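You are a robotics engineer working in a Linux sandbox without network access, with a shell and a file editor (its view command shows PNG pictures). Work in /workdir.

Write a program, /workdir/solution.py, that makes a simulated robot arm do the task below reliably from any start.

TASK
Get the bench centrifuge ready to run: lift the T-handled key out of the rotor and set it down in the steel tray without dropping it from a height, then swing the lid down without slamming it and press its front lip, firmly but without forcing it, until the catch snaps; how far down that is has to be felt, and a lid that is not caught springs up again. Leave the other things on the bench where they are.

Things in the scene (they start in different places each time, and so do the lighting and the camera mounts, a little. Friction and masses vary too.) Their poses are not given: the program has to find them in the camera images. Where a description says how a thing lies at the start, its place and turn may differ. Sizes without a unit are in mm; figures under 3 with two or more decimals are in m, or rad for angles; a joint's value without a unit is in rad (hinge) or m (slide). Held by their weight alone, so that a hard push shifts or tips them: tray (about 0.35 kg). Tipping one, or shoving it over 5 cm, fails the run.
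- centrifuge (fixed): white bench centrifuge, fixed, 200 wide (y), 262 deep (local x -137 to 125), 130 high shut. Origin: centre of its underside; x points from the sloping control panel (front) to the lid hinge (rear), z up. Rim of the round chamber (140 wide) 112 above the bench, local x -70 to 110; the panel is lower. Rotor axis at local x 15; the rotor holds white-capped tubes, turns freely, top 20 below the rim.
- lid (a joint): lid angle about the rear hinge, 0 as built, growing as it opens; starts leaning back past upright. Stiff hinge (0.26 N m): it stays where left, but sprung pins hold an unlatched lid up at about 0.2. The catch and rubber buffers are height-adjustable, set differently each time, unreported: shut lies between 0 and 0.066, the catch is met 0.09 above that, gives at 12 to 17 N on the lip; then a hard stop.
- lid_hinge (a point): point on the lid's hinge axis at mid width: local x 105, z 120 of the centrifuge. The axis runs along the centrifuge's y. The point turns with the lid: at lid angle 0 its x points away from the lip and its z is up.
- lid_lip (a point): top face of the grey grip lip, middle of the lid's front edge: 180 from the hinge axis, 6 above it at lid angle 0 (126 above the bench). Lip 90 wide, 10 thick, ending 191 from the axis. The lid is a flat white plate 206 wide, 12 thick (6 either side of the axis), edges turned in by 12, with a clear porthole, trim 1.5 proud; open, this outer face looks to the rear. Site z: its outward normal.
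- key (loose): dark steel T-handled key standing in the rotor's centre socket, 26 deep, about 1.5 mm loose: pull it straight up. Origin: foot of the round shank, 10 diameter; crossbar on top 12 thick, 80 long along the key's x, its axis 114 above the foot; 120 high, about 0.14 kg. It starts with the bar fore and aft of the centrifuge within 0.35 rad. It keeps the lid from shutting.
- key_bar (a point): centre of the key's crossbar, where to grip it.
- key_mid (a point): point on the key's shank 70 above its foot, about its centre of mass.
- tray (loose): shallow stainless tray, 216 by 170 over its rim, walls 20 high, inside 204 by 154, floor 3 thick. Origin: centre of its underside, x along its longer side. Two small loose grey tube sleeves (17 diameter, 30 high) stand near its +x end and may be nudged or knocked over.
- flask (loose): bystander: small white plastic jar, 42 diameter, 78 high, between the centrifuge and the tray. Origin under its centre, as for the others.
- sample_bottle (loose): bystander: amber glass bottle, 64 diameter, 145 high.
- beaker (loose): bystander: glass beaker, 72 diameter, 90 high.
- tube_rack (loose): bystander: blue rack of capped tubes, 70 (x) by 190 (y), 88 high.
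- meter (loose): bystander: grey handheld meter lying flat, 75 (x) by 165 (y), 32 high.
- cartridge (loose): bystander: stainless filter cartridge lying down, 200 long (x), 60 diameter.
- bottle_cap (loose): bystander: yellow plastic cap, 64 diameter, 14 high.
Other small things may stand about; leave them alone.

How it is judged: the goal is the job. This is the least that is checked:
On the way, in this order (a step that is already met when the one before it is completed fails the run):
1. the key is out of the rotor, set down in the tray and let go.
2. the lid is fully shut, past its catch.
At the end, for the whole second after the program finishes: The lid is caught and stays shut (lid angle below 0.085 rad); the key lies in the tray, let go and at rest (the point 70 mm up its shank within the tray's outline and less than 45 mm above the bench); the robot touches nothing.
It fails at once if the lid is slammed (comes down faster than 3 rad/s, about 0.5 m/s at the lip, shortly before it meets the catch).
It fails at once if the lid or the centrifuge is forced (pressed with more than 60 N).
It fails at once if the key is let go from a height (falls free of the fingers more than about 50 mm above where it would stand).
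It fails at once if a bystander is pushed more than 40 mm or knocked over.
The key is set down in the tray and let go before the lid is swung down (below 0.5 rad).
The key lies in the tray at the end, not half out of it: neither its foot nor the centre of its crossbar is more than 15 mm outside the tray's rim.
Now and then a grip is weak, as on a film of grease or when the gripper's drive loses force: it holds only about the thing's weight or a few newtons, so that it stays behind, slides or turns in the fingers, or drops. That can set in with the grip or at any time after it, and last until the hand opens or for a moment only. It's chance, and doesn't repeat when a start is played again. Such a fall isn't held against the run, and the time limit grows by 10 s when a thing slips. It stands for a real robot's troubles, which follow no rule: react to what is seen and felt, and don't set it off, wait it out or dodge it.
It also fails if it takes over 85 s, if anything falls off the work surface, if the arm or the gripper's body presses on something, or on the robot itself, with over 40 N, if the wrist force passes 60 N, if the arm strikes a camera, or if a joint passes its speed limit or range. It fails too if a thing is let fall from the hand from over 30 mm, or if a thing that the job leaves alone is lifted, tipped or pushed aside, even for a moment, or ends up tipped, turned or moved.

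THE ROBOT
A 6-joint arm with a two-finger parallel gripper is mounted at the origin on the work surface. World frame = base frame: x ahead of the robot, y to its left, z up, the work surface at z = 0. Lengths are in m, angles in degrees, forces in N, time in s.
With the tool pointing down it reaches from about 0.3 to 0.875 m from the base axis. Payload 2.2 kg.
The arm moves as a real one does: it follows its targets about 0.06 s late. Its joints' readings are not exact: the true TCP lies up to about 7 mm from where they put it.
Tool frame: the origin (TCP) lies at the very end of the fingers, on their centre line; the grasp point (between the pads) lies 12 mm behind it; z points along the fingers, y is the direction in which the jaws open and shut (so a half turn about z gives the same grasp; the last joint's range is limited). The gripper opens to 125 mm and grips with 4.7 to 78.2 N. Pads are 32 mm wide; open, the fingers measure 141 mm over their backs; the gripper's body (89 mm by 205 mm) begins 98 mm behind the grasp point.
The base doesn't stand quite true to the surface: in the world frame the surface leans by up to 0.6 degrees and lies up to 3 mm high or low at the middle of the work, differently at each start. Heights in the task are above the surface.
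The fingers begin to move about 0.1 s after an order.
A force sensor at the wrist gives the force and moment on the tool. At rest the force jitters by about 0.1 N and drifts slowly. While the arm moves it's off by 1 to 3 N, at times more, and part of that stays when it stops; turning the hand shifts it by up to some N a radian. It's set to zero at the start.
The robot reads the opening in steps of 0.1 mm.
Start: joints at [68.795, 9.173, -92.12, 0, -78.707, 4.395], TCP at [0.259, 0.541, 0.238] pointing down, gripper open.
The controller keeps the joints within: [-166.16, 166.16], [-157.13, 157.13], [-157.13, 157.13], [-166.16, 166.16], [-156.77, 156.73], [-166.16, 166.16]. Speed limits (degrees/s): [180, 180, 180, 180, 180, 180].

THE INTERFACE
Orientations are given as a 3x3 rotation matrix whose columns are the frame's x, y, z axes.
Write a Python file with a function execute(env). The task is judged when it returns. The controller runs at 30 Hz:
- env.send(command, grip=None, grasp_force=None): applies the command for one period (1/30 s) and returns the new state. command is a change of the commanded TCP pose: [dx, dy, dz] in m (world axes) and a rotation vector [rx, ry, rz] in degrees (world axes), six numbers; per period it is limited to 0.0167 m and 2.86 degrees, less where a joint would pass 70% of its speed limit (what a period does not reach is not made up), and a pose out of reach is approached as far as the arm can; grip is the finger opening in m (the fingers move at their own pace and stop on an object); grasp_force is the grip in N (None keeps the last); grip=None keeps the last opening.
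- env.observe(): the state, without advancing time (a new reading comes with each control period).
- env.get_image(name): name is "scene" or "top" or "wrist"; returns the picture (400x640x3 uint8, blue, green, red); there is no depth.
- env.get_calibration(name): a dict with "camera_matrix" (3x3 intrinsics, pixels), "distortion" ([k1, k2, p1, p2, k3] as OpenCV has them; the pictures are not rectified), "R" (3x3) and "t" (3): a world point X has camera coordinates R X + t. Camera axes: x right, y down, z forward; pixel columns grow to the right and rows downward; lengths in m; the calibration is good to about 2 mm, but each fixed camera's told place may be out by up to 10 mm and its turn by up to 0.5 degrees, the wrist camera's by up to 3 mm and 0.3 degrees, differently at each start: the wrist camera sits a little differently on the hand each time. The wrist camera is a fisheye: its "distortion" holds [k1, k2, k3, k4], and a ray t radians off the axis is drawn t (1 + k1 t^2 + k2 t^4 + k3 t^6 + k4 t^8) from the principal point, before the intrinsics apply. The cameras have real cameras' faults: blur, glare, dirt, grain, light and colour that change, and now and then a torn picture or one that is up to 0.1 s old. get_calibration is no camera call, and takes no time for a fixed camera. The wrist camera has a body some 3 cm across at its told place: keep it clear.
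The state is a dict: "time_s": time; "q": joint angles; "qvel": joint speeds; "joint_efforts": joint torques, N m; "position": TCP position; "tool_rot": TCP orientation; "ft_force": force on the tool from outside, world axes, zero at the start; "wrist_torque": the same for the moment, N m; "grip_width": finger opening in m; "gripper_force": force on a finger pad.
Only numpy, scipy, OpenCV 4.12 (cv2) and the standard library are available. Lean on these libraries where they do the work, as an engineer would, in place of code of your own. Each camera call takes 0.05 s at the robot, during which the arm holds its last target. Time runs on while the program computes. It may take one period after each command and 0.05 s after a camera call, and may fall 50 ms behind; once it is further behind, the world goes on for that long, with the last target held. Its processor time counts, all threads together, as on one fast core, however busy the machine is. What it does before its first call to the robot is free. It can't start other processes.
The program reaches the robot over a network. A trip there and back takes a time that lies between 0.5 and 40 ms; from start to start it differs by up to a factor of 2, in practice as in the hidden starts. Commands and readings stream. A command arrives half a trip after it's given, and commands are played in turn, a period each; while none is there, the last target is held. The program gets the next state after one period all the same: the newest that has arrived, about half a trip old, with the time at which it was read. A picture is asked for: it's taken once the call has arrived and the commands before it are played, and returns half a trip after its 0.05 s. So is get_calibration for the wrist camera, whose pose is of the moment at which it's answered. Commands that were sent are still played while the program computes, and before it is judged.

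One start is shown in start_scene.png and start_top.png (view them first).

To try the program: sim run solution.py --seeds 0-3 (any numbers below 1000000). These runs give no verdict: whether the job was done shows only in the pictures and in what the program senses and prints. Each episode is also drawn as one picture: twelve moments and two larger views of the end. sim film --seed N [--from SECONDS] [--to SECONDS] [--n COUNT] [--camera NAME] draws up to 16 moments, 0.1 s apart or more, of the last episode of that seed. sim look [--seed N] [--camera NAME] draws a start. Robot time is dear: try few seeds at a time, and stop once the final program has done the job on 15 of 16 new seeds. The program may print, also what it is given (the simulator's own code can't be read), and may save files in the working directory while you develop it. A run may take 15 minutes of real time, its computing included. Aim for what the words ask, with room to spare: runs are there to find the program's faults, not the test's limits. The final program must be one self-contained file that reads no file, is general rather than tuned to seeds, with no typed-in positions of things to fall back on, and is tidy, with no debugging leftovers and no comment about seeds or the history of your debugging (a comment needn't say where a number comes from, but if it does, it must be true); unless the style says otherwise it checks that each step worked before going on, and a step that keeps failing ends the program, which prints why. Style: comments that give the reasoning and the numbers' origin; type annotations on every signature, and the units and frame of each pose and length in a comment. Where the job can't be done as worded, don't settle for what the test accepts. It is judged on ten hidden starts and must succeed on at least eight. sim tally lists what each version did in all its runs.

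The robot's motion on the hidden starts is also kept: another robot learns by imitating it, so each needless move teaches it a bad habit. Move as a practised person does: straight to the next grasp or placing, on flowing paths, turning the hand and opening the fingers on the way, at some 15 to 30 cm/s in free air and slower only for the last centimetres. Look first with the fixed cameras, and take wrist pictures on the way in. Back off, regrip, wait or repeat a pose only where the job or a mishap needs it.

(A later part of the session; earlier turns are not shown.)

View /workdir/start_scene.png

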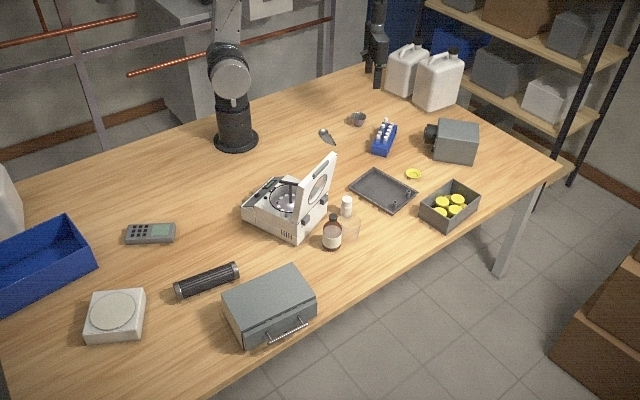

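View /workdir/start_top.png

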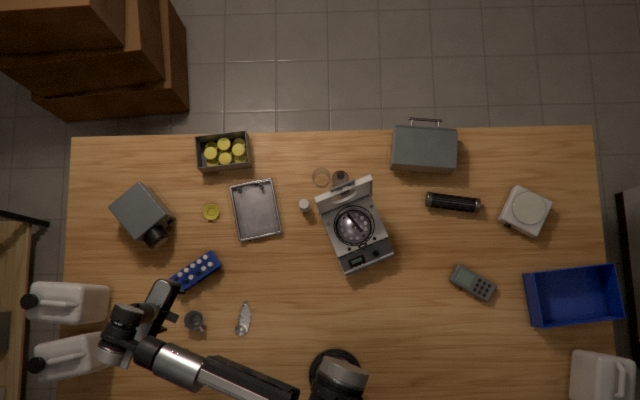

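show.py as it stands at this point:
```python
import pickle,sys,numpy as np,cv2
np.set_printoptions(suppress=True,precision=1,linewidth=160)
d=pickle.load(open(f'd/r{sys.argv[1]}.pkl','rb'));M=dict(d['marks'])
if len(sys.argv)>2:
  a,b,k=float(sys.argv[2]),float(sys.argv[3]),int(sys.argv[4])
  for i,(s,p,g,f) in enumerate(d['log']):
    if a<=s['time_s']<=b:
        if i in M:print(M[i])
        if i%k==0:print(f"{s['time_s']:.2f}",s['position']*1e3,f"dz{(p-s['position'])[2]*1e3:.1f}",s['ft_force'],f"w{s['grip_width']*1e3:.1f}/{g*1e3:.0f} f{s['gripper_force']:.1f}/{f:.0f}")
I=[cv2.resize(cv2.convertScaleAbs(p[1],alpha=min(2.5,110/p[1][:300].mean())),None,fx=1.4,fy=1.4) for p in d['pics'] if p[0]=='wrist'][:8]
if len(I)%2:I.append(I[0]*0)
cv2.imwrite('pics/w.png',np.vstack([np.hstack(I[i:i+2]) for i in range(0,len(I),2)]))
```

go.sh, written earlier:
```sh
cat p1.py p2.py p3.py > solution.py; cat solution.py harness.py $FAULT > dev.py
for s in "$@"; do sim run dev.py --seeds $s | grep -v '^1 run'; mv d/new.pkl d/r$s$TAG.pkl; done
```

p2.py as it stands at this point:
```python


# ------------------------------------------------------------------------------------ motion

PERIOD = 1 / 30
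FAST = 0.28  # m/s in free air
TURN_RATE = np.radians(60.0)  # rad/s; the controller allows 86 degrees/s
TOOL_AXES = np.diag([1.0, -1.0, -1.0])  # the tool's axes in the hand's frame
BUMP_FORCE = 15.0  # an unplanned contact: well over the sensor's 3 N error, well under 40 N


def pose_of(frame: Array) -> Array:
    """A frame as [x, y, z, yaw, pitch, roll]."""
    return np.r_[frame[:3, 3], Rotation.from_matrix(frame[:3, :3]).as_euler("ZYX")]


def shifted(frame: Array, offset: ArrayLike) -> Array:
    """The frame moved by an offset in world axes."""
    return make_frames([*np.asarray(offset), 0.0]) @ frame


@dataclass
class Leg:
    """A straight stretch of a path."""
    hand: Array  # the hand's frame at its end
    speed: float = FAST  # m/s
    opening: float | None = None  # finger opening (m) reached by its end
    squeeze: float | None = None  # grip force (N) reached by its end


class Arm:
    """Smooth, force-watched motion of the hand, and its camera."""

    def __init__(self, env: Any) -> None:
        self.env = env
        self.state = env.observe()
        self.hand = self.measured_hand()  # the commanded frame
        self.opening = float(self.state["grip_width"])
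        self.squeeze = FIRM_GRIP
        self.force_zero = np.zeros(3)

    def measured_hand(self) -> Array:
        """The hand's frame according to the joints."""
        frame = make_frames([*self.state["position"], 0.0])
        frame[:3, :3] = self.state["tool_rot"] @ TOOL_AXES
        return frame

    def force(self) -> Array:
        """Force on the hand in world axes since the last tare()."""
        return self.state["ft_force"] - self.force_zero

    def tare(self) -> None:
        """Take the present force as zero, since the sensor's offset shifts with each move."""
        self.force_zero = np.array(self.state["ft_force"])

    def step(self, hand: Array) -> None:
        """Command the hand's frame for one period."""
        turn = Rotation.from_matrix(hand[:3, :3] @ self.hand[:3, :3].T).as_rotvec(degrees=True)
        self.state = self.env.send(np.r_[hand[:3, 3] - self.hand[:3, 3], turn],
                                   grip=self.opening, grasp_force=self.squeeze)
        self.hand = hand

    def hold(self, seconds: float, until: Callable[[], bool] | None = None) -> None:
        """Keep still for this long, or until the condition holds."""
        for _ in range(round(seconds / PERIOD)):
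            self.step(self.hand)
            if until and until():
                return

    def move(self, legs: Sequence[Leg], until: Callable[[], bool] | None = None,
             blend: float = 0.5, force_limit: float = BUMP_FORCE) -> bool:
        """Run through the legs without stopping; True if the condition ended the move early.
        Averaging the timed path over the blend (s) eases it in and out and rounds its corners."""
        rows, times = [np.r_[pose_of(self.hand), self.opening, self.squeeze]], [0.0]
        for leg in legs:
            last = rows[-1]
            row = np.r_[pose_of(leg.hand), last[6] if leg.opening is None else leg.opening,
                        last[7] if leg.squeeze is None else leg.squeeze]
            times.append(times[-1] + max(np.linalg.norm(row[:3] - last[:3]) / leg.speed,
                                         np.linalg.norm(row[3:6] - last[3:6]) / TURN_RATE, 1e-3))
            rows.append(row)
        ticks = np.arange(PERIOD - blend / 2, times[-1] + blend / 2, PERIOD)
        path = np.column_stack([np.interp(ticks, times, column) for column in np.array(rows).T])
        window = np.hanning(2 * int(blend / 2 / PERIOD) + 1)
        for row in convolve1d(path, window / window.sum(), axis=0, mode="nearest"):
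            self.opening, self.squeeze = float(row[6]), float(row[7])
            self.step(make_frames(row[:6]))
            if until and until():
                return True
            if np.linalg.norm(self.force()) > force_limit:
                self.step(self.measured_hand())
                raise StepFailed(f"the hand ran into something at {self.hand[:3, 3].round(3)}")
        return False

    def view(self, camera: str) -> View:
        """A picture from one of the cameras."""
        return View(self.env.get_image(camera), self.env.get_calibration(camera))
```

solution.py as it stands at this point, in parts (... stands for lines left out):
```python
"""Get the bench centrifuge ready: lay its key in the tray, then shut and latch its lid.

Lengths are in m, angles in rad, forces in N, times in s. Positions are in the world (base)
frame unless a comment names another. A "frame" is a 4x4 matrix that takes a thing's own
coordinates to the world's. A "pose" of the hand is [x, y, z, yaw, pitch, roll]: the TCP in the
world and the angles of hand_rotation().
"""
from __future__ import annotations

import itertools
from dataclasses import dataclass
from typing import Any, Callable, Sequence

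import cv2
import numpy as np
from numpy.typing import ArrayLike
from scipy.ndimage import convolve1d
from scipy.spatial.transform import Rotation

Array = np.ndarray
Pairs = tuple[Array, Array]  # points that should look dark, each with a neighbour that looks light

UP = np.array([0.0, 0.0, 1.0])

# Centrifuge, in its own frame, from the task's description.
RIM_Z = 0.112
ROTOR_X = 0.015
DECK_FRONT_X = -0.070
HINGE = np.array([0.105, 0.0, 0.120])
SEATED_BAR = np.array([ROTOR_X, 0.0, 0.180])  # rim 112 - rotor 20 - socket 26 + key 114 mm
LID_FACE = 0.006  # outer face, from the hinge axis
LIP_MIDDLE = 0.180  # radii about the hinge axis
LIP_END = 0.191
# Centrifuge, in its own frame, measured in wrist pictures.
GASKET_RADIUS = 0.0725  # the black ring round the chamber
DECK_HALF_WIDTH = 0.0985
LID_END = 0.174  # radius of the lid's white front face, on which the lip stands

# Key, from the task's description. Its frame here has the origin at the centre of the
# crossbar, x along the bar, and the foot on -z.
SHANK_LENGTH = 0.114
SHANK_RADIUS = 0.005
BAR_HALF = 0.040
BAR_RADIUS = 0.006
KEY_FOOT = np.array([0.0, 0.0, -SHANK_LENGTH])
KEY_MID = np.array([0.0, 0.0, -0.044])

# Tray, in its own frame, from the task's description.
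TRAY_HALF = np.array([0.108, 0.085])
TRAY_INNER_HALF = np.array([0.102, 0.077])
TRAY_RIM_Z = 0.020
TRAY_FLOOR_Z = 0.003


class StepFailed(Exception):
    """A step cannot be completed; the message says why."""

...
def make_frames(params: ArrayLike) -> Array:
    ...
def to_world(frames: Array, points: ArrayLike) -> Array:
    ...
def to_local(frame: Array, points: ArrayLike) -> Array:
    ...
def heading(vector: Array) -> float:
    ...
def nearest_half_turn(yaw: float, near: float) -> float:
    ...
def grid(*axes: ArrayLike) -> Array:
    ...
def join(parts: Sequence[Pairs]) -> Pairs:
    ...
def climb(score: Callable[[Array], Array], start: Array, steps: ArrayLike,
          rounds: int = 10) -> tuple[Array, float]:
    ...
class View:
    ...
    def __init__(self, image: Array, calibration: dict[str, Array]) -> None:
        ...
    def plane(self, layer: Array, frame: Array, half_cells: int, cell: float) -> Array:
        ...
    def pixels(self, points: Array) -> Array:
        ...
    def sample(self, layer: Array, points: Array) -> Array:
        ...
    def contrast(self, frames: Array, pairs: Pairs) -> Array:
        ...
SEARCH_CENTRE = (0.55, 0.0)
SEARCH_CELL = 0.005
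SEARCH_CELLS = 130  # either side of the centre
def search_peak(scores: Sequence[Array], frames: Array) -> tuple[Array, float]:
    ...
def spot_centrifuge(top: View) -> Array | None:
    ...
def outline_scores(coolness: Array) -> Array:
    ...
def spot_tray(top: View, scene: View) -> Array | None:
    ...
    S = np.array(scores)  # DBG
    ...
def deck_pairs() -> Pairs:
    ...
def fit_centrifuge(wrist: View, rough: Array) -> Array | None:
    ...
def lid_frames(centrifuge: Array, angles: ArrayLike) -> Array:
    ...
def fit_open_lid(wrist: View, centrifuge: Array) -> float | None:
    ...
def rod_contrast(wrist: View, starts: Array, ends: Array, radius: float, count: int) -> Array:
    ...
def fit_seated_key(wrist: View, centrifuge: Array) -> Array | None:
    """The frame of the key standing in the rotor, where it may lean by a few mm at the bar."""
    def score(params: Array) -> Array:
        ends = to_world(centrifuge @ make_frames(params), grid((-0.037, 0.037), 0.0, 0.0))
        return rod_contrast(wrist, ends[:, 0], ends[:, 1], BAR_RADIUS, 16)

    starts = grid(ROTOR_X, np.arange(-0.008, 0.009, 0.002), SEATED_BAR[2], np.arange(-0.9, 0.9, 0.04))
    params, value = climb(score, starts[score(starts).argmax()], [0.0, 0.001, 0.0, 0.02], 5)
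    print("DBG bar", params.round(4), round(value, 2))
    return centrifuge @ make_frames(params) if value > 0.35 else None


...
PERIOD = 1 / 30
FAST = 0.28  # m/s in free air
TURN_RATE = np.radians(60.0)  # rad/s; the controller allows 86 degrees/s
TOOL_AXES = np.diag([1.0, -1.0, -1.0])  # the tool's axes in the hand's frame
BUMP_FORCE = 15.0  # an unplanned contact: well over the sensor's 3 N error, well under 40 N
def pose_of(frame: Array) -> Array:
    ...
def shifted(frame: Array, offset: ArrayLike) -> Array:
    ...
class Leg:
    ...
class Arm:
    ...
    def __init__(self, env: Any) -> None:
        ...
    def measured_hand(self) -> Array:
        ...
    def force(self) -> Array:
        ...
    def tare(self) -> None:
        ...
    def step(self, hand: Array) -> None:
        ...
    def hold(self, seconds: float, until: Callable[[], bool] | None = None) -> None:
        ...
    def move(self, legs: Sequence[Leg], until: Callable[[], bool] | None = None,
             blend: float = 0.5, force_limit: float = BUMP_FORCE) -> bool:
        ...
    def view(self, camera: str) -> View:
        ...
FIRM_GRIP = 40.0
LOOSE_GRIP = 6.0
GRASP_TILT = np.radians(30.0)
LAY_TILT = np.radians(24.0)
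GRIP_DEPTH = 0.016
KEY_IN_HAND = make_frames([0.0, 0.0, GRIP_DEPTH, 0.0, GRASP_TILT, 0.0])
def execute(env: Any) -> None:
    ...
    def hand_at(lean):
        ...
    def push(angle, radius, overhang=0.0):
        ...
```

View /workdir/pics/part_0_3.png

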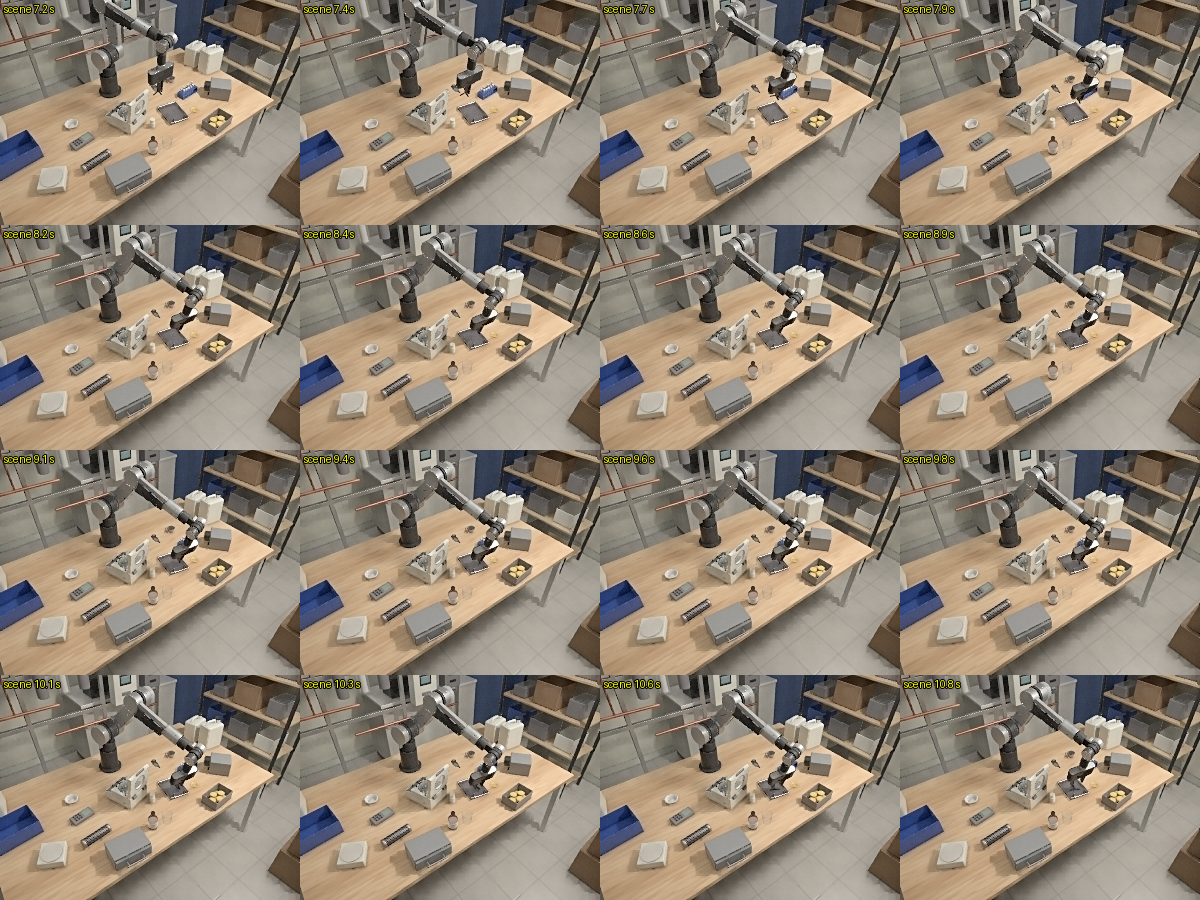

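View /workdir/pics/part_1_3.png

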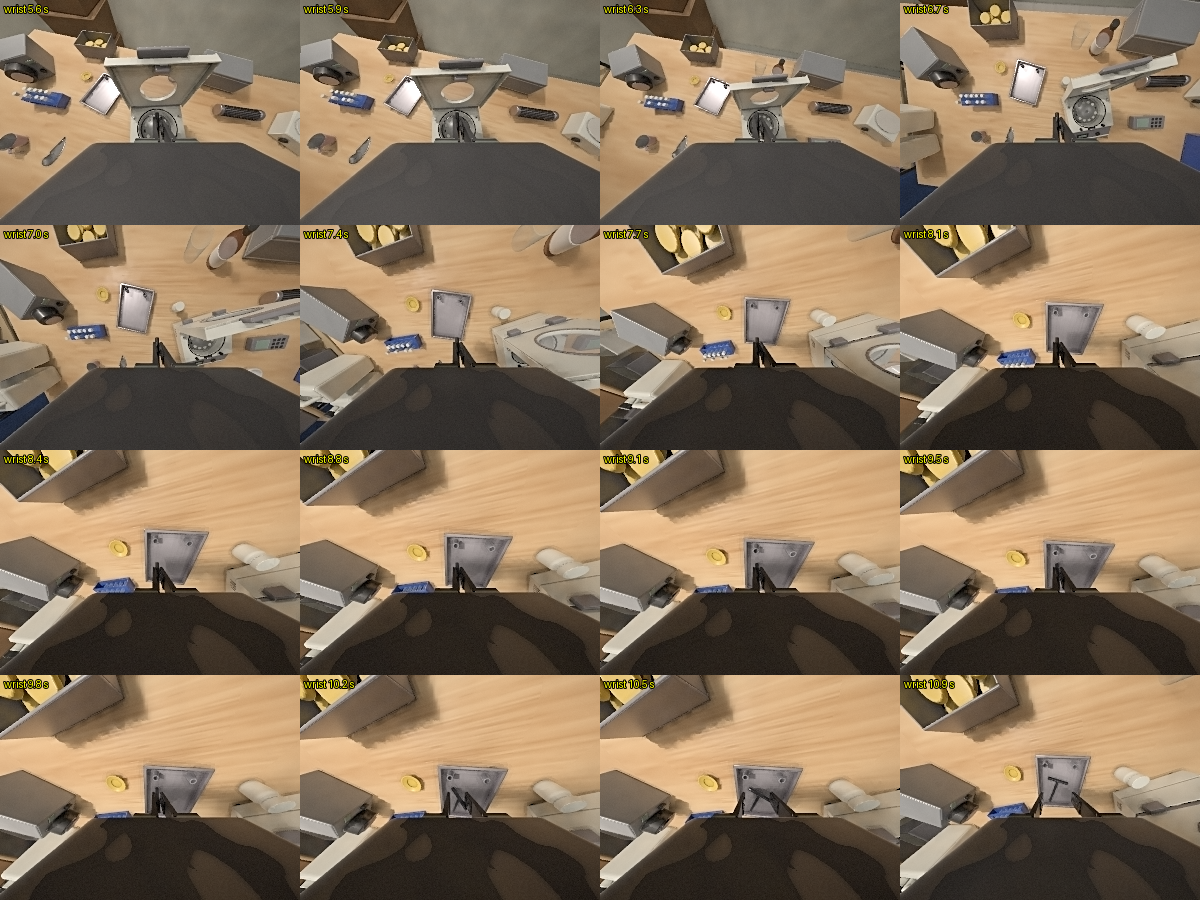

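```bash
cd /workdir; python3 - <<'E'
s=open('p1.py').read()
s=s.replace('''coordinates to the world's. A "pose" of the hand is [x, y, z, yaw, pitch, roll]: the TCP in the
world and the angles of hand_rotation().
''','''coordinates to the world's. The hand's frame has its origin at the TCP, z up along the fingers
towards the wrist, y along the jaws' travel and x towards the camera: with no pitch or roll the
fingers point straight down, and positive pitch leans the wrist towards the hand's +x.
''')
s=s.replace("import itertools\n","").replace("import convolve1d","import convolve1d, map_coordinates")
s=s.replace("if value > 0.35 else None","if value > 0.5 else None")
s+='''

def key_contrast(views: Sequence[View], keys: Array) -> Array:
    """How well a whole key shows in each of these frames, 0 to 1. Both arms of the bar and both
    halves of the shank must show, and must end, or any dark edge would pass for it."""
    rods = to_world(keys, [[0.011, 0, 0], [0.037, 0, 0], [-0.011, 0, 0], [-0.037, 0, 0],
                           [0, 0, -0.013], [0, 0, -0.058], [0, 0, -0.066], [0, 0, -0.110]])
    outward = 0.005 * np.sign(KEY_ENDS)
    parts = []
    for view in views:
        within, beyond = (view.sample(view.grey, to_world(keys, KEY_ENDS + sign * outward))
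                          for sign in (-1, 1))
        parts.append([rod_contrast(view, rods[:, 2 * i], rods[:, 2 * i + 1], radius, 5)
                      for i, radius in enumerate([BAR_RADIUS] * 2 + [SHANK_RADIUS] * 2)]
                     + [np.tanh((beyond - within) / 0.5).mean(axis=1)])
    return gmean(np.maximum(np.mean(parts, axis=0), -0.15) + 0.2, axis=0) - 0.2


def find_loose_key(views: Sequence[View], place: Array, reach: float,
                   height: float) -> Array | None:
    """The key's frame, sought within the reach (m) of a level frame and up to the height (m)
    above it. With height 0 the key must lie flat in that plane, and one picture is enough."""
    cell = 0.004
    half = round(reach / cell)
    kernel = cv2.getStructuringElement(cv2.MORPH_RECT, (15, 15))  # px, wider than the bar looks
    thin_dark = [cv2.morphologyEx(view.grey, cv2.MORPH_BLACKHAT, kernel) for view in views]
    levels = place @ make_frames(grid(0.0, 0.0, np.arange(0.0, height + cell / 2, cell), 0.0))
    volume = np.tanh(np.min([[view.plane(layer, level, half, cell) for level in levels]
                             for view, layer in zip(views, thin_dark)], axis=0).T / 0.7)

    def likeliest(params: Array, turns: Array, points: Array, keep: int) -> Array:
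        """Try every turn on every candidate; keep those whose key points all look dark."""
        offsets = to_world(make_frames(turns), points) / cell
        centres = params[:, :3] / cell + [half, half, 0]
        which, turn = np.indices((len(params), len(turns))).reshape(2, -1)
        darkness = np.ones(len(which))
        for offset in offsets.swapaxes(0, 1):
            here = map_coordinates(volume, np.round(centres[which] + offset[turn]).T, order=0)
            which, turn, darkness = (a[here > 0.2] for a in (which, turn, darkness * here))
        best = np.argsort(darkness)[-keep:]
        return params[which[best]] + turns[turn[best]]

    # Narrow down in stages: the bar's centre, the bar's direction, then the shank's.
    flat = height == 0
    cells = np.argwhere(volume > max(0.3, np.quantile(volume, 0.85 if flat else 0.985)))
    params = np.c_[(cells - [half, half, 0]) * cell, np.zeros_like(cells)]
    yaws = np.radians(np.arange(0, 180, 5))
    pitches = np.radians(0 if flat else np.arange(-60, 61, 15))
    rolls = np.radians(np.arange(-90, 270, 180 if flat else 10))
    params = likeliest(params, grid(0, 0, 0, yaws, pitches, 0),
                       grid((-0.034, 0.034, -0.017, 0.017), 0, 0), 60000)
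    params = likeliest(params, grid(0, 0, 0, 0, 0, rolls),
                       grid(0, 0, np.linspace(-0.106, -0.02, 6)), 300 if flat else 5000)
    if len(params) == 0:
        return None

    def score(candidates: Array) -> Array:
        return key_contrast(views, place @ make_frames(candidates))

    steps = [0.002, 0.002, 0, 0.03, 0, 0] if flat else [0.002, 0.002, 0.005, 0.03, 0.1, 0.08]
    best, value = max((climb(score, start, steps, 8)
                       for start in params[np.argsort(score(params))[-1 if flat else -3:]]),
                      key=lambda fit: fit[1])
    print("DBG loose", len(cells), len(params), best.round(3), round(value, 2))
    return place @ make_frames(best) if value > 0.4 else None


def fit_lowered_lid(wrist: View, centrifuge: Array) -> float | None:
    """The angle of a lid that is shut or nearly so, from its white outline: seen from close
    above, its front grows by some 8% between shut and resting on the pins."""
    sides = grid(np.linspace(-0.17, -0.09, 12), (-LID_HALF_WIDTH, LID_HALF_WIDTH), LID_FACE)
    front = grid(-LID_END, np.outer((-1, 1), np.linspace(0.052, 0.09, 5)).ravel(), LID_FACE)
    ahead, aside = np.array([-0.002, 0.0, 0.0]), np.sign(sides) * [0.0, 0.002, 0.0]
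    pairs = join([(sides + aside, sides - 2 * aside), (sides + aside, sides - aside / 2),
                  (front + ahead, front - ahead)])
    angles = np.arange(-0.06, 0.5, 0.005)
    scores = wrist.contrast(lid_frames(centrifuge, angles), pairs)
    print("DBG shut", angles[scores.argmax()].round(3), scores.max().round(2), scores[abs(angles - angles[scores.argmax()]) > .1].max().round(2))
    return float(angles[scores.argmax()]) if scores.max() > 0.25 else None
'''
s=s.replace("from scipy.spatial.transform import Rotation\n","from scipy.spatial.transform import Rotation\nfrom scipy.stats import gmean\n")
s=s.replace("KEY_FOOT = np.array([0.0, 0.0, -SHANK_LENGTH])\n","KEY_ENDS = np.array([[0.0, 0.0, -SHANK_LENGTH], [BAR_HALF, 0.0, 0.0], [-BAR_HALF, 0.0, 0.0]])\n")
s=s.replace("LID_FACE = 0.006","LID_HALF_WIDTH = 0.103\nLID_FACE = 0.006").replace("TRAY_INNER_HALF = np.array([0.102, 0.077])\n","")
s=s.replace("LIP_END = 0.191\n","""LIP_END = 0.191
HOUSING_BOX = np.array([[-0.137, -0.100, 0.0], [0.125, 0.100, RIM_Z]])  # opposite corners
LID_BOX = np.array([[-LIP_END, -LID_HALF_WIDTH, -0.018], [0.0, LID_HALF_WIDTH, LID_FACE]])  # lid frame
""")
open('p1.py','w').write(s)
s=open('p2.py').read()
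s=s.replace('''well under 40 N
''','''well under 40 N
FIRM_GRIP = 20.0  # ample for the key's 1.4 N, yet a key that is struck slides before 60 N
LOOSE_GRIP = 6.0  # still carries the key, but lets it turn between the pads as it is set down
''')
s=s.replace('''    def force(self)''','''    def resync(self) -> None:
        """At rest in free air the hand is where it is commanded to be. Before the first command
        it hangs about 10 mm off the controller's target, so our record needs this correction."""
        self.state = self.env.observe()
        self.hand = self.measured_hand()

    def holding(self) -> bool:
        """Whether the jaws have stopped on something about as thick as the key (10 to 12 mm)."""
        return 0.006 < self.state["grip_width"] < 0.018

    def force(self)''')
s=s.replace('''    def view(self''','''    def grip(self) -> bool:
        """Close the jaws, and tell whether they have the key."""
        self.opening, self.squeeze = 0.0, FIRM_GRIP
        self.hold(0.8, until=lambda: self.state["gripper_force"] > FIRM_GRIP / 2 and self.holding())
        self.hold(2 * PERIOD)
        return self.holding()

    def view(self''')
open('p2.py','w').write(s)
E
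cat > p3.py <<'E'


# --------------------------------------------------------------------------- finding the things

PICTURE_TRIES = 4  # a picture is now and then torn or blurred
LOOK = make_frames([-0.055, 0.0, 0.265, 0.0, np.radians(-20.0), 0.0])  # hand, centrifuge frame
OVER_LID_Z = 0.34  # fingertip height that clears the open lid's 0.311 m


@dataclass
class Bench:
    """Where things are: frames in the world, and the open lid's angle."""
    centrifuge: Array
    tray: Array
    lid_angle: float

    @property
    def side(self) -> float:
        """The sign of the centrifuge's y on which the tray stands."""
        return float(np.sign(to_local(self.centrifuge, self.tray[:3, 3])[1]))


def survey(arm: Arm) -> tuple[Bench, Array]:
    """Find everything with the fixed cameras, then sharpen it with a wrist picture on the way to
    the key, from where chamber, bar and lid all show. Returns the bench and the key's frame."""
    for _ in range(PICTURE_TRIES):
        top = arm.view("top")
        rough, tray = spot_centrifuge(top), spot_tray(top, arm.view("scene"))
        if rough is not None and tray is not None:
            break
    else:
        raise StepFailed("the fixed cameras do not show both the centrifuge and the tray")

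    arm.move([Leg(rough @ LOOK, opening=0.05)], blend=0.7)
    arm.hold(0.1)  # a picture may be this old
    for _ in range(PICTURE_TRIES):
        wrist = arm.view("wrist")
        centrifuge = fit_centrifuge(wrist, rough)
        if centrifuge is None:
            continue
        lid_angle, key = fit_open_lid(wrist, centrifuge), fit_seated_key(wrist, centrifuge)
        if lid_angle is not None and key is not None:
            arm.resync()
            # The top camera's mounting error displaces the tray as it does the centrifuge.
            return Bench(centrifuge, shifted(tray, (centrifuge - rough)[:3, 3]), lid_angle), key
    raise StepFailed("the wrist camera does not show an open centrifuge with its key")


def search_for_key(arm: Arm, bench: Bench) -> Array:
    """The frame of a key that has slipped. It is sought in its socket if the hand is still near,
    then in pairs of pictures: where the hand is, at the tray, and at the centrifuge."""
    lost_at = arm.hand[:3, 3]
    arm.tare()
    if np.linalg.norm((to_local(bench.centrifuge, lost_at) - SEATED_BAR)[:2]) < 0.04:
        arm.move([Leg(shifted(arm.hand, 0.02 * UP), 0.1, opening=0.05), Leg(bench.centrifuge @ LOOK)])
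        arm.hold(0.1)
        key = fit_seated_key(arm.view("wrist"), bench.centrifuge)
        if key is not None:
            return key
    rise = [Leg(shifted(arm.hand, (OVER_LID_Z - arm.hand[2, 3]) * UP), opening=0.1)]
    for spot in (lost_at, bench.tray[:3, 3], bench.centrifuge[:3, 3]):
        place = make_frames([*spot[:2], bench.tray[2, 3] - 0.004, heading(spot)])
        views = []
        for aside in (-0.06, 0.06):
            # Held back towards the base, so that the hand itself does not hide the spot.
            arm.move(rise + [Leg(place @ make_frames([-0.08, bench.side * aside, OVER_LID_Z, 0.0]))])
            arm.hold(0.1)
            views.append(arm.view("wrist"))
            rise = []
        key = find_loose_key(views, place, 0.24, 0.21)
        if key is not None:
            return key
    raise StepFailed("the key slipped and cannot be found")


def lies_in_tray(key: Array, tray: Array) -> bool:
    """Whether all three ends of the key are within the tray's rim, and its middle is low."""
    ends = to_local(tray, to_world(key, KEY_ENDS))
    return bool((np.abs(ends[:, :2]) < TRAY_HALF).all()
                and to_local(tray, to_world(key, KEY_MID))[2] < 0.03)


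# ----------------------------------------------------------------------------------- the key

KEY_TRIES = 4
# To lie down the key must turn 72 degrees about the jaws' axis, until it rests on its foot and
# one end of its bar. The hand leans back to take it and forward to lay it, as far as the elbow's
# range and the things round the tray allow; the key turns the rest in a loosened grip.
REST_LEAN = float(np.arctan2(SHANK_LENGTH - BAR_RADIUS, BAR_HALF - SHANK_RADIUS))
GRASP_TILT = np.radians(30.0)
LAY_TILT = np.radians(24.0)
GRIP_DEPTH = 0.016  # of the gripped rod's axis, up the fingers from the TCP
TOUCH_FORCE = 5.0  # over the sensor's error and what it takes to turn the loosely held key
CARRY_Z = 0.24  # fingertip height at which a hanging key clears the rim by 25 mm
# Points on the gripper's body and round the camera, in the hand's frame.
HAND_HULL = np.vstack([grid((-0.045, 0.0, 0.045), np.linspace(-0.103, 0.103, 9), (0.11, 0.15, 0.19)),
                       grid((0.064, 0.095), (0.007, 0.038), (0.188, 0.22))])


def clear_of_centrifuge(hand: Array, bench: Bench) -> bool:
    """Whether the gripper's body and camera keep 12 mm from the housing and the open lid."""
    hull = to_world(hand, HAND_HULL)
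    for frame, box in ((bench.centrifuge, HOUSING_BOX),
                       (lid_frames(bench.centrifuge, bench.lid_angle)[0], LID_BOX)):
        points = to_local(frame, hull)
        if ((points > box[0] - 0.012) & (points < box[1] + 0.012)).all(axis=1).any():
            return False
    return True


def is_standing(key: Array) -> bool:
    """Whether the key is bar uppermost, within 45 degrees."""
    return bool(key[2, 2] > np.sqrt(0.5))


def plan_grasp(key: Array, bench: Bench) -> Array:
    """The hand's frame for gripping the key: a standing one at the centre of its bar, a fallen one
    by the shank or else an arm of the bar, tilting the hand only as the centrifuge demands."""
    outward = heading(key[:3, 3])
    to_tips = make_frames([0.0, 0.0, -GRIP_DEPTH, 0.0])
    if is_standing(key):
        yaw = nearest_half_turn(heading(key[:3, 0]), heading(bench.centrifuge[:3, 0]))
        hand = make_frames([*key[:3, 3], yaw, -GRASP_TILT, 0.0]) @ to_tips
        if clear_of_centrifuge(hand, bench):
            return hand
        holds = [(np.zeros(3), 0, 0.0)]  # point in the key's frame, its rod's axis, a penalty
    else:
        holds = [(KEY_MID, 2, 0.0), (1.6 * KEY_MID, 2, 0.2),
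                 (0.65 * KEY_ENDS[1], 0, 0.4), (0.65 * KEY_ENDS[2], 0, 0.4)]
    options = []
    slopes = np.tan(np.radians(np.arange(-40, 41, 8)))
    for point, axis, penalty in holds:
        for wristward in grid(slopes, slopes, 1.0):
            for sign in (1, -1):
                turn, _ = Rotation.align_vectors([wristward, sign * key[:3, axis]],
                                                 [UP, [1, 0, 0]], weights=[np.inf, 1])
                yaw, pitch, roll = turn.as_euler("ZYX")
                # Roll costs most: one finger then meets the ground before the other is round the rod.
                cost = penalty + abs(pitch) + 3 * abs(roll) + 0.1 * abs(yaw - outward)
                if abs(yaw - outward) < np.radians(115):  # well within the last joint's range
                    options.append((cost, [*to_world(key, point), yaw, pitch, roll]))
    for _, params in sorted(options):
        hand = make_frames(params) @ to_tips
        if clear_of_centrifuge(hand, bench):
            return hand
    raise StepFailed("the key lies where the hand cannot get at it")


def pick_up(arm: Arm, key: Array, grasp: Array) -> bool:
    """Go to the grasp (the hand's frame) and close on the key; True if the jaws have it."""
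    standing = is_standing(key)
    ready = grasp @ make_frames([0.0, 0.0, 0.035, 0.0])
    legs = [Leg(ready, 0.2, opening=0.04 if standing else 0.032), Leg(grasp, 0.1 if standing else 0.03)]
    if arm.hand[2, 3] > OVER_LID_Z - 0.03:  # coming from a search: stay high until over the key
        legs.insert(0, Leg(shifted(ready, (OVER_LID_Z - ready[2, 3]) * UP)))
    arm.tare()
    if arm.move(legs, until=Touchdown(arm, ready[2, 3] - 0.005)):
        # The fingertips have met what the key lies on: ease off it, so that they can close.
        arm.move([Leg(shifted(arm.measured_hand(), 0.001 * UP), 0.05)], blend=0.2)
    return arm.grip()


class Touchdown:
    """Ends a descent when the hand is pushed up. Until the TCP is below the given height (m) the
    force's zero follows the sensor, whose offset changes as the hand moves and turns."""

    def __init__(self, arm: Arm, below: float) -> None:
        self.arm, self.below = arm, below
        self.zero = float(arm.force()[2])

    def __call__(self) -> bool:
        push = float(self.arm.force()[2]) - self.zero
        if self.arm.state["position"][2] > self.below:
            self.zero += 0.2 * push
            return False
        return push > TOUCH_FORCE


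def carry_legs(arm: Arm, bench: Bench, goal: Array) -> list[Leg]:
    """The way from the grasp to 0.1 m over the goal (a frame of the hand): straight up, gently
    while the key may be in its socket, and sideways clear of the open lid before heading on."""
    start, over = arm.hand, shifted(goal, 0.1 * UP)
    lifted = shifted(start, (bench.centrifuge[2, 3] + CARRY_Z - start[2, 3]) * UP)
    legs = [Leg(shifted(start, 0.03 * UP), 0.1), Leg(lifted, 0.2)]
    sideways = 0.15 - bench.side * to_local(bench.centrifuge, start[:3, 3])[1]
    if sideways > 0:
        beside = lifted[:3, 3] + bench.side * sideways * bench.centrifuge[:3, 1]
        share = sideways / (sideways + np.linalg.norm(over[:3, 3] - beside))
        angles = (1 - share) * pose_of(start)[3:] + share * pose_of(goal)[3:]
        legs.append(Leg(make_frames([*beside, *angles])))
    return legs + [Leg(over)]


def lay_down(arm: Arm, bench: Bench, key: Array) -> bool:
    """Carry a key gripped standing (in that frame) to the tray, lay it flat and open the jaws;
    False if it was lost on the way."""
    # It is set on edge to one side of the tray, short of the sleeves, and tipped slightly so that
    # it will sink towards the middle. The hand takes the side with more room for its body.
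    apart = abs(to_local(bench.centrifuge, bench.tray[:3, 3])[1])
    sink = bench.side if apart > 0.38 else -bench.side  # sign of the tray's y
    foot = bench.tray @ make_frames([-0.070, -0.035 * sink, TRAY_FLOOR_Z, 0.0, 0.0, -0.1 * sink])

    def hand_at(lean: float, above: float = 0.0) -> Array:
        """The hand's frame when the key leans so far with its foot this high (m) over its place."""
        bar = to_world(make_frames([0, 0, 0, 0, lean, 0]), [-SHANK_RADIUS, 0.0, SHANK_LENGTH])
        hand = foot @ make_frames([*bar, 0, LAY_TILT, 0]) @ make_frames([0, 0, -GRIP_DEPTH, 0])
        return shifted(hand, above * UP)

    shank = arm.hand[:3, :3].T @ key[:3, 2]  # in the hand's frame
    lean = float(np.clip(LAY_TILT + np.arctan2(shank[0], shank[2]), 0.0, REST_LEAN))
    legs = carry_legs(arm, bench, hand_at(lean)) + [Leg(hand_at(lean, 0.04), 0.2)]
    for _ in range(3):
        legs += [Leg(hand_at(lean, 0.008), 0.12, squeeze=LOOSE_GRIP)]
        legs += [Leg(hand_at(angle), 0.06) for angle in np.linspace(lean, REST_LEAN - 0.05, 6)]
        legs += [Leg(hand_at(REST_LEAN, -0.014), 0.03)]  # the floor's height is known to 12 mm
        touched = Touchdown(arm, hand_at(0.0, 0.02)[2, 3])
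        felt = arm.move(legs, until=lambda: touched() or not arm.holding(), force_limit=25.0)
        if not arm.holding():
            return False
        bar_height = to_local(foot, to_world(arm.measured_hand(), GRIP_DEPTH * UP))[2]
        print("DBG lay", felt, round(bar_height, 4))
        if bar_height < BAR_HALF + 0.018:
            break
        # Down too soon: the key has swung in the fingers. Start again from the lean it now has.
        print("The key has turned in the fingers; setting its foot down again.")
        lean = float(np.arccos(min(bar_height / SHANK_LENGTH + 0.04, 1.0)))
        arm.move([Leg(shifted(arm.measured_hand(), 0.015 * UP), 0.15)], blend=0.2, force_limit=50.0)
        legs = []
    else:
        raise StepFailed("the key will not lie down in the tray")

    # One finger stays put while the other draws back, and the key sinks down along that one.
    arm.opening = 0.014
    arm.move([Leg(shifted(arm.measured_hand(), 0.03 * sink * bench.tray[:3, 1]), 0.045, opening=0.08),
              *leave_tray(arm, bench, 0.03 * sink * bench.tray[:3, 1])], blend=0.4, force_limit=25.0)
    return True


def put_down(arm: Arm, bench: Bench, key: Array) -> bool:
    """Carry a key gripped lying (in that frame) to the tray, set it down lengthwise and open the
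    jaws; False if it was lost on the way."""
    key_in_hand = np.linalg.inv(arm.hand) @ key
    flat = bench.tray @ make_frames(grid(0, 0, 0, (-np.pi / 2, np.pi / 2), 0, (-np.pi / 2, np.pi / 2)))
    outward = heading(bench.tray[:3, 3])
    yaw, pitch, roll = min((pose_of(hand)[3:] for hand in flat @ np.linalg.inv(key_in_hand)),
                           key=lambda angles: abs(angles[0] - outward) + 3 * abs(angles[2]))
    # A steeper hand would bring its body down among the bystanders; the loose grip does the rest.
    hand = make_frames([0, 0, 0, yaw, np.clip(pitch, -LAY_TILT, LAY_TILT), np.clip(roll, -0.1, 0.1)])
    goal = shifted(hand, to_world(bench.tray, [-0.015, 0.0, TRAY_FLOOR_Z + BAR_RADIUS])
                   - to_world(hand @ key_in_hand, KEY_ENDS[0] / 2))
    floor = shifted(goal, (bench.tray[2, 3] - 0.01 - goal[2, 3]) * UP)
    legs = carry_legs(arm, bench, shifted(goal, 0.05 * UP))
    legs += [Leg(shifted(goal, 0.03 * UP), 0.15), Leg(shifted(goal, 0.015 * UP), 0.06, squeeze=LOOSE_GRIP),
             Leg(floor, 0.025)]
    touched = Touchdown(arm, goal[2, 3] + 0.03)
    arm.move(legs, until=lambda: touched() or not arm.holding(), force_limit=25.0)
    if not arm.holding():
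        return False
    arm.move([Leg(shifted(arm.measured_hand(), 0.002 * UP), 0.015, opening=0.035),
              *leave_tray(arm, bench, np.zeros(3))], blend=0.3, force_limit=35.0)
    return True


def leave_tray(arm: Arm, bench: Bench, offset: Array) -> list[Leg]:
    """Up from the key, at a world offset (m) from the hand, to where the whole tray is in view."""
    return [Leg(shifted(arm.hand, offset + 0.03 * UP), 0.12),
            Leg(bench.tray @ make_frames([-0.03, 0.0, 0.16, 0.0, 0.15, 0.0]), opening=0.08)]


def stow_key(arm: Arm, bench: Bench, key: Array) -> None:
    """Move the key from its frame into the tray, going after it whenever it slips."""
    for _ in range(KEY_TRIES):
        set_down = lay_down if is_standing(key) else put_down
        arm.env.mark("pick")  # DBG
        if pick_up(arm, key, plan_grasp(key, bench)) and set_down(arm, bench, key):
            floor = shifted(bench.tray, (TRAY_FLOOR_Z + BAR_RADIUS) * UP)
            for _ in range(PICTURE_TRIES):
                seen = find_loose_key([arm.view("wrist")], floor, 0.13, 0.0)
                if seen is not None and lies_in_tray(seen, bench.tray):
                    return
        print(f"At {arm.state['time_s']:.1f} s the key is neither held nor seen in the tray; looking for it.")
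        key = search_for_key(arm, bench)
        if lies_in_tray(key, bench.tray):
            return
    raise StepFailed(f"the key is not in the tray after {KEY_TRIES} tries")


# ----------------------------------------------------------------------------------- the lid

LID_TRIES = 3
PAD_HALF_WIDTH = 0.016
SWING_RADIUS = 0.168  # of the push: 23 mm inside the lip's end, so that the fingers cannot slip off
PINS_ANGLE = 0.22  # just above where the sprung pins, and after them the catch, are met
CAUGHT_ANGLE = 0.13  # midway between the highest shut angle and the lid's rest on the pins
PRESS_LIMIT = 24.0  # the catch gives at 17 N at most


class LatchFeel:
    """Ends the press. The force rises at the catch, falls as it snaps, and rises again at the
    hard stop; should the snap go unnoticed, the press ends at its force limit."""

    def __init__(self, arm: Arm, below: float) -> None:
        self.arm, self.below = arm, below  # TCP height (m) from which the catch may be met
        self.peak, self.trough = 0.0, np.inf
        self.snapped = False

    def __call__(self) -> bool:
        if self.arm.state["position"][2] > self.below:
            return False
        push = float(self.arm.force()[2])
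        self.peak = max(self.peak, push)
        # The pins alone push with about 5 N, and the weakest catch with 12 N.
        self.snapped |= self.peak > 9.0 and push < self.peak - 5.0
        if self.snapped:
            self.trough = min(self.trough, push)
        return push > min(self.trough + 6.0, PRESS_LIMIT)


def hand_on_lid(bench: Bench, angle: float) -> Array:
    """The upright hand's frame with the front edge of its fingertips on the lid's outer face. On
    the way down they slide out from the plate to just past the middle of the lip."""
    radius = np.interp(angle, [0.4, 1.3], [LIP_MIDDLE + 0.004, SWING_RADIUS])
    contact = to_world(lid_frames(np.eye(4), angle)[0], [-radius, 0.0, LID_FACE])
    return bench.centrifuge @ make_frames([contact[0] + PAD_HALF_WIDTH, 0.0, contact[2], 0.0])


def swing_legs(bench: Bench) -> list[Leg]:
    """Past the open lid's corner and in behind it, closing the fingers on the way, then round its
    arc at about 1 rad/s, a third of what counts as slamming."""
    top = to_world(lid_frames(np.eye(4), bench.lid_angle)[0], [-LIP_END, 0.0, LID_FACE])
    behind = top[0] + PAD_HALF_WIDTH + 0.028  # centrifuge frame, like the lid's top
    corner, hook = bench.centrifuge @ make_frames([[behind, 0.16 * bench.side, top[2] + 0.025, 0.0],
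                                                   [behind, 0.015 * bench.side, top[2] - 0.022, 0.0]])
    return [Leg(corner, opening=0.0, squeeze=FIRM_GRIP), Leg(hook), Leg(hand_on_lid(bench, 1.5), 0.12),
            *(Leg(hand_on_lid(bench, angle), 0.18) for angle in np.linspace(1.4, 0.3, 12))]


def shut_lid(arm: Arm, bench: Bench) -> None:
    """Swing the lid down, press it through its catch, let go and see that it stays down."""
    legs = swing_legs(bench)
    for _ in range(LID_TRIES):
        on_pins = hand_on_lid(bench, PINS_ANGLE)
        feel = LatchFeel(arm, on_pins[2, 3])
        arm.tare()
        # Aimed 13 mm past the lowest stop, for the height's error and the arm's give.
        arm.move(legs + [Leg(on_pins, 0.08), Leg(hand_on_lid(bench, -0.07), 0.025)],
                 until=feel, force_limit=35.0)
        print("DBG press", feel.snapped, round(feel.peak, 1), round(feel.trough, 1), round((to_local(bench.centrifuge, arm.state["position"])[2] - 0.126) / 0.184, 3))
        arm.move([Leg(shifted(arm.hand, 0.02 * UP), 0.1), Leg(shifted(arm.hand, 0.09 * UP), 0.2)],
                 blend=0.4, force_limit=50.0)
        arm.hold(0.1)
        angle = fit_lowered_lid(arm.view("wrist"), bench.centrifuge)
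        if feel.snapped if angle is None else angle < CAUGHT_ANGLE:
            return
        print("The lid is not caught; trying again.")
        if angle is None:  # the fingers missed it, and it is still open
            legs = [Leg(bench.centrifuge @ make_frames([0.0, 0.1 * bench.side, OVER_LID_Z, 0.0])),
                    *swing_legs(bench)]
        else:
            legs = [Leg(hand_on_lid(bench, max(angle, PINS_ANGLE) + 0.08), 0.15)]
    raise StepFailed(f"the lid is not caught after {LID_TRIES} tries")


def execute(env: Any) -> None:
    """Do the job, or stop and print why it cannot be done."""
    arm = Arm(env)
    try:
        bench, key = survey(arm)
        stow_key(arm, bench, key)
        shut_lid(arm, bench)
    except StepFailed as failure:
        print(f"Stopped: {failure}.")
    else:
        print("Done: the key lies in the tray and the lid is caught.")
E
bash go.sh 0 1 4 7; python3 show.py 0 6.3 9.5 2
```

```text
seed 0: ran (25.19 s, 3.08 s of it while the program computed)
  peaks (forces smoothed over 0.04 s; joint_speed as a share of its limit): {'wrist_N': 39.77, 'joint_speed': 0.56}
  printed:
    DBG spot 0.63
    DBG tray 0.71 second 0.3
    DBG fit [-0.0134 -0.0019  0.0038  0.0469] 0.7
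    DBG lid 1.68 0.77 0.17
    DBG bar [ 0.015  0.     0.18  -0.31 ] 0.91
    DBG lay True 0.04
    DBG loose 634 99 [-0.098  0.076  0.     0.039  0.    -1.571] 0.36
    DBG loose 634 86 [-0.096  0.075  0.    -0.004  0.    -1.571] 0.36
    DBG loose 634 116 [-0.098  0.076  0.     0.026  0.    -1.571] 0.35
    DBG loose 634 121 [-0.096  0.075  0.     0.     0.    -1.571] 0.36
    At 9.7 s the key is neither held nor seen in the tray; looking for it.
    DBG loose 11640 5000 [ 0.094 -0.168  0.028  2.052 -0.76   3.142] 0.36
    DBG loose 11640 5000 [ 0.064 -0.178  0.034  2.269 -0.823  2.967] 0.24
    DBG loose 11640 5000 [ 0.059  0.024  0.113  1.985 -0.299 -0.085] 0.43
    Stopped: the hand ran into something at [0.516 0.193 0.121].
seed 0 drawn, picture: /workdir/pics/film_15_0.png
seed 1: ran (30.78 s, 2.26 s of it while the program computed)
  peaks (forces smoothed over 0.04 s; joint_speed as a share of its limit): {'wrist_N': 45.87, 'joint_speed': 0.42}
  printed:
    DBG spot 0.64
    DBG tray 0.68 second 0.28
    DBG fit [ 0.0028 -0.0133  0.0018 -0.0109] 0.79
    DBG lid 1.68 0.76 0.13
    DBG bar [ 0.015  -0.0002  0.18   -0.125 ] 0.88
    DBG lay True 0.0392
    DBG loose 634 300 [-0.1   -0.043  0.     1.734  0.     1.571] 0.23
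    DBG loose 634 300 [-0.1   -0.042  0.     1.725  0.     1.571] 0.23
    DBG loose 634 300 [-0.104  0.005  0.     1.465  0.    -1.571] 0.27
    DBG loose 634 300 [-0.1   -0.042  0.     1.757  0.     1.571] 0.22
    At 12.2 s the key is neither held nor seen in the tray; looking for it.
    DBG loose 11640 5000 [ 0.044 -0.024  0.034  1.289  0.474  3.007] 0.65
    At 21.7 s the key is neither held nor seen in the tray; looking for it.
    DBG loose 11640 5000 [-0.059  0.205  0.027  1.506  0.997  3.685] 0.64
    Stopped: the hand ran into something at [0.469 0.533 0.084].
seed 1 drawn, picture: /workdir/pics/film_16_1.png
seed 4: ran (34.1 s, 4.12 s of it while the program computed)
  peaks (forces smoothed over 0.04 s; joint_speed as a share of its limit): {'wrist_N': 43.66, 'joint_speed': 0.4}
  printed:
    DBG spot 0.52
    DBG tray 0.72 second 0.27
    DBG fit [0.0019 0.0051 0.002  0.0422] 0.81
    DBG lid 1.71 0.76 0.12
    DBG bar [ 0.015   0.0012  0.18   -0.055 ] 0.92
    DBG lay True 0.0409
    DBG loose 634 300 [-0.096  0.032  0.     1.601  0.    -1.571] 0.33
    DBG loose 634 300 [-0.093  0.028  0.     1.526  0.    -1.571] 0.39
    DBG loose 634 300 [-0.096  0.032  0.     1.593  0.    -1.571] 0.33
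    DBG loose 634 300 [-0.096  0.076  0.    -0.068  0.    -1.571] 0.44
    At 9.8 s the key is neither held nor seen in the tray; looking for it.
    DBG loose 11640 5000 [-0.063  0.035  0.047  1.654  0.299 -1.262] 0.38
    DBG loose 11640 5000 [-0.098  0.038  0.004  1.551 -0.374 -1.591] 0.38
    DBG loose 11640 5000 [ 0.074  0.217  0.156  1.312 -0.885 -0.04 ] 0.49
    At 25.9 s the key is neither held nor seen in the tray; looking for it.
    DBG loose 11640 5000 [-0.146 -0.088  0.053  1.027 -1.097  3.102] 0.41
    Stopped: the hand ran into something at [0.426 0.332 0.121].
seed 4 drawn, picture: /workdir/pics/film_17_4.png
seed 7: ran (18.92 s, 0.18 s of it while the program computed)
  peaks (forces smoothed over 0.04 s; joint_speed as a share of its limit): {'wrist_N': 20.48, 'joint_speed': 0.47}
  printed:
    DBG spot 0.64
    DBG tray 0.7 second 0.33
    DBG fit [-0.0093  0.0062  0.0012  0.0125] 0.79
    DBG lid 1.78 0.88 0.13
    DBG bar [ 0.015   0.0005  0.18   -0.18  ] 0.79
    DBG lay True 0.0471
    DBG loose 634 162 [ 0.09   0.043  0.     1.662  0.    -1.571] 0.35
    DBG loose 634 205 [ 0.092 -0.033  0.     1.565  0.     1.571] 0.4
    DBG press True 13.9 1.5 -0.019
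    DBG shut -0.03 0.72 0.12
    Done: the key lies in the tray and the lid is caught.
seed 7 drawn, picture: /workdir/pics/film_18_7.png
6.30 [ 582.  -145.   188.9] dz-13.0 [-0.2 -1.8 -1.5] w11.5/0 f20.0/20
6.37 [ 592.  -159.7  182.9] dz-12.6 [ 0.2 -1.2 -1.8] w11.5/0 f20.0/20
6.43 [ 602.  -174.4  176.8] dz-12.4 [ 0.1 -0.9 -2.1] w11.5/0 f20.0/20
6.50 [ 611.9 -188.8  170.3] dz-12.7 [ 0.2 -1.5 -1.7] w11.5/0 f20.0/20
6.57 [ 620.7 -201.8  162.1] dz-13.3 [ 1.3 -2.8 -1.3] w11.5/0 f20.0/20
6.63 [ 626.8 -211.1  151.8] dz-13.8 [ 2.3 -2.4 -1.5] w11.5/0 f20.0/20
6.70 [ 629.7 -215.8  140. ] dz-14.4 [ 4.1 -2.4 -1.8] w11.5/0 f20.0/20
6.77 [ 629.2 -216.6  128.2] dz-15.4 [ 0.2 -1.4 -2.8] w11.5/0 f19.7/20
6.83 [ 629.8 -216.3  117.4] dz-16.5 [ 1.3 -0.8 -2.4] w11.5/0 f18.7/19
6.90 [ 629.9 -216.5  108.3] dz-17.9 [ 0.3 -0.6 -0.7] w11.6/0 f16.8/17
6.97 [ 629.8 -216.9   99.2] dz-17.8 [ 0.5 -0.9 -1.8] w11.6/0 f14.1/14
7.03 [ 629.6 -216.7   90.4] dz-16.9 [ 1.  -1.1 -2. ] w11.8/0 f11.0/11
7.10 [ 629.6 -216.7   82.6] dz-16.0 [ 0.8 -0.3 -1.8] w11.8/0 f8.5/8
7.17 [ 629.5 -217.    75.7] dz-14.9 [ 0.7 -0.1 -1.4] w11.8/0 f6.9/7
7.23 [ 629.5 -217.3   69.9] dz-13.7 [ 0.4 -0.2 -2.4] w11.9/0 f6.2/6
7.30 [ 629.9 -217.5   65.3] dz-12.8 [ 0.8 -0.9 -2.1] w11.9/0 f6.0/6
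7.37 [ 630.1 -217.5   61.1] dz-12.0 [ 0.1 -0.5 -1.9] w11.9/0 f6.0/6
7.43 [ 631.6 -217.7   57.7] dz-12.0 [ 0.  -0.3 -0.8] w11.9/0 f6.0/6
7.50 [ 634.3 -218.3   54.8] dz-12.5 [ 0.4 -0.6 -0.3] w11.9/0 f6.0/6
7.57 [ 637.1 -218.7   51.6] dz-12.7 [ 0.7 -0.5 -0.7] w11.9/0 f6.0/6
7.63 [ 639.4 -219.    48. ] dz-12.5 [ 0.8 -0.5 -0.6] w11.9/0 f6.0/6
7.70 [ 641.2 -219.3   44.4] dz-12.3 [ 0.8 -0.4 -0.7] w11.8/0 f6.0/6
7.77 [ 642.7 -219.6   40.9] dz-11.7 [ 0.8 -0.5 -0.6] w11.8/0 f6.0/6
7.83 [ 643.7 -219.7   37.8] dz-11.1 [ 1.  -0.5 -0.7] w11.8/0 f6.0/6
7.90 [ 644.4 -219.7   35.2] dz-10.7 [ 0.9 -0.3 -0.6] w11.8/0 f6.0/6
7.97 [ 644.8 -219.9   33.2] dz-10.8 [ 0.7 -0.7 -0.7] w11.8/0 f6.0/6
8.03 [ 644.9 -220.    32. ] dz-11.5 [ 0.9 -0.5  4.1] w11.8/0 f6.0/6
8.10 [ 645.1 -220.1   31.9] dz-11.4 [0.4 0.2 7.3] w11.8/14 f6.0/6
8.17 [ 646.  -219.8   31. ] dz-10.5 [ 0.8 -0.2 -0.4] w12.7/15 f0.0/6
8.23 [ 646.1 -219.5   29.5] dz-8.8 [ 0.5 -0.4 -1.7] w13.7/17 f0.0/6
8.30 [ 646.5 -218.9   29.7] dz-8.9 [ 1.3 -1.2 -0.9] w14.8/21 f0.0/6
8.37 [ 646.6 -217.1   30. ] dz-8.9 [ 0.9 -1.8 -0.4] w17.2/28 f0.0/6
8.43 [ 645.6 -213.7   29.6] dz-8.2 [ 0.  -1.3 -1.1] w21.3/34 f0.2/6
8.50 [ 645.  -210.    29.7] dz-8.0 [ 0.5 -0.6 -1.2] w27.0/41 f0.1/6
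8.57 [ 644.8 -206.7   30.3] dz-8.3 [ 0.9 -0.7 -1.3] w33.5/48 f0.1/6
8.63 [ 644.6 -203.8   31. ] dz-8.7 [ 0.8 -1.3 -1.4] w40.1/54 f0.1/6
8.70 [ 644.3 -200.9   31.4] dz-8.8 [ 0.7 -1.1 -0.9] w46.9/61 f0.2/6
8.77 [ 643.9 -197.9   31.8] dz-8.7 [ 1.2 -0.8 -1.2] w53.7/68 f0.2/6
8.83 [ 643.5 -195.    32.1] dz-7.7 [ 0.6 -0.6 -1.5] w60.3/74 f0.1/6
8.90 [ 643.4 -192.3   32.9] dz-5.0 [ 0.7 -0.8 -1.9] w67.0/78 f0.1/6
8.97 [ 642.9 -190.2   35.8] dz-2.1 [ 0.2 -0.9 -1.6] w72.8/80 f0.0/6
9.03 [ 642.5 -189.3   41.7] dz0.1 [ 0.7 -0.9 -1. ] w76.9/80 f0.0/6
9.10 [ 642.4 -189.    49.6] dz2.6 [ 1.4 -1.2 -1.7] w78.9/80 f0.0/6
9.17 [ 639.8 -187.8   59.4] dz5.8 [ 2.3 -0.6 -1.8] w79.8/80 f0.0/6
9.23 [ 634.4 -186.6   71.5] dz8.9 [ 2.6  0.4 -3.1] w80.0/80 f0.0/6
9.30 [ 626.2 -187.2   87.7] dz8.8 [ 1.2 -0.7 -2.4] w80.0/80 f0.0/6
9.37 [ 617.3 -188.7  106.6] dz6.1 [ 0.6 -0.8 -0.3] w80.0/80 f0.0/6
9.43 [ 608.4 -189.6  125.1] dz3.4 [ 0.9 -0.1  1. ] w80.0/80 f0.0/6
9.50 [ 599.1 -190.3  142.1] dz-0.1 [-0.6 -0.6  0.3] w80.0/80 f0.0/6
```

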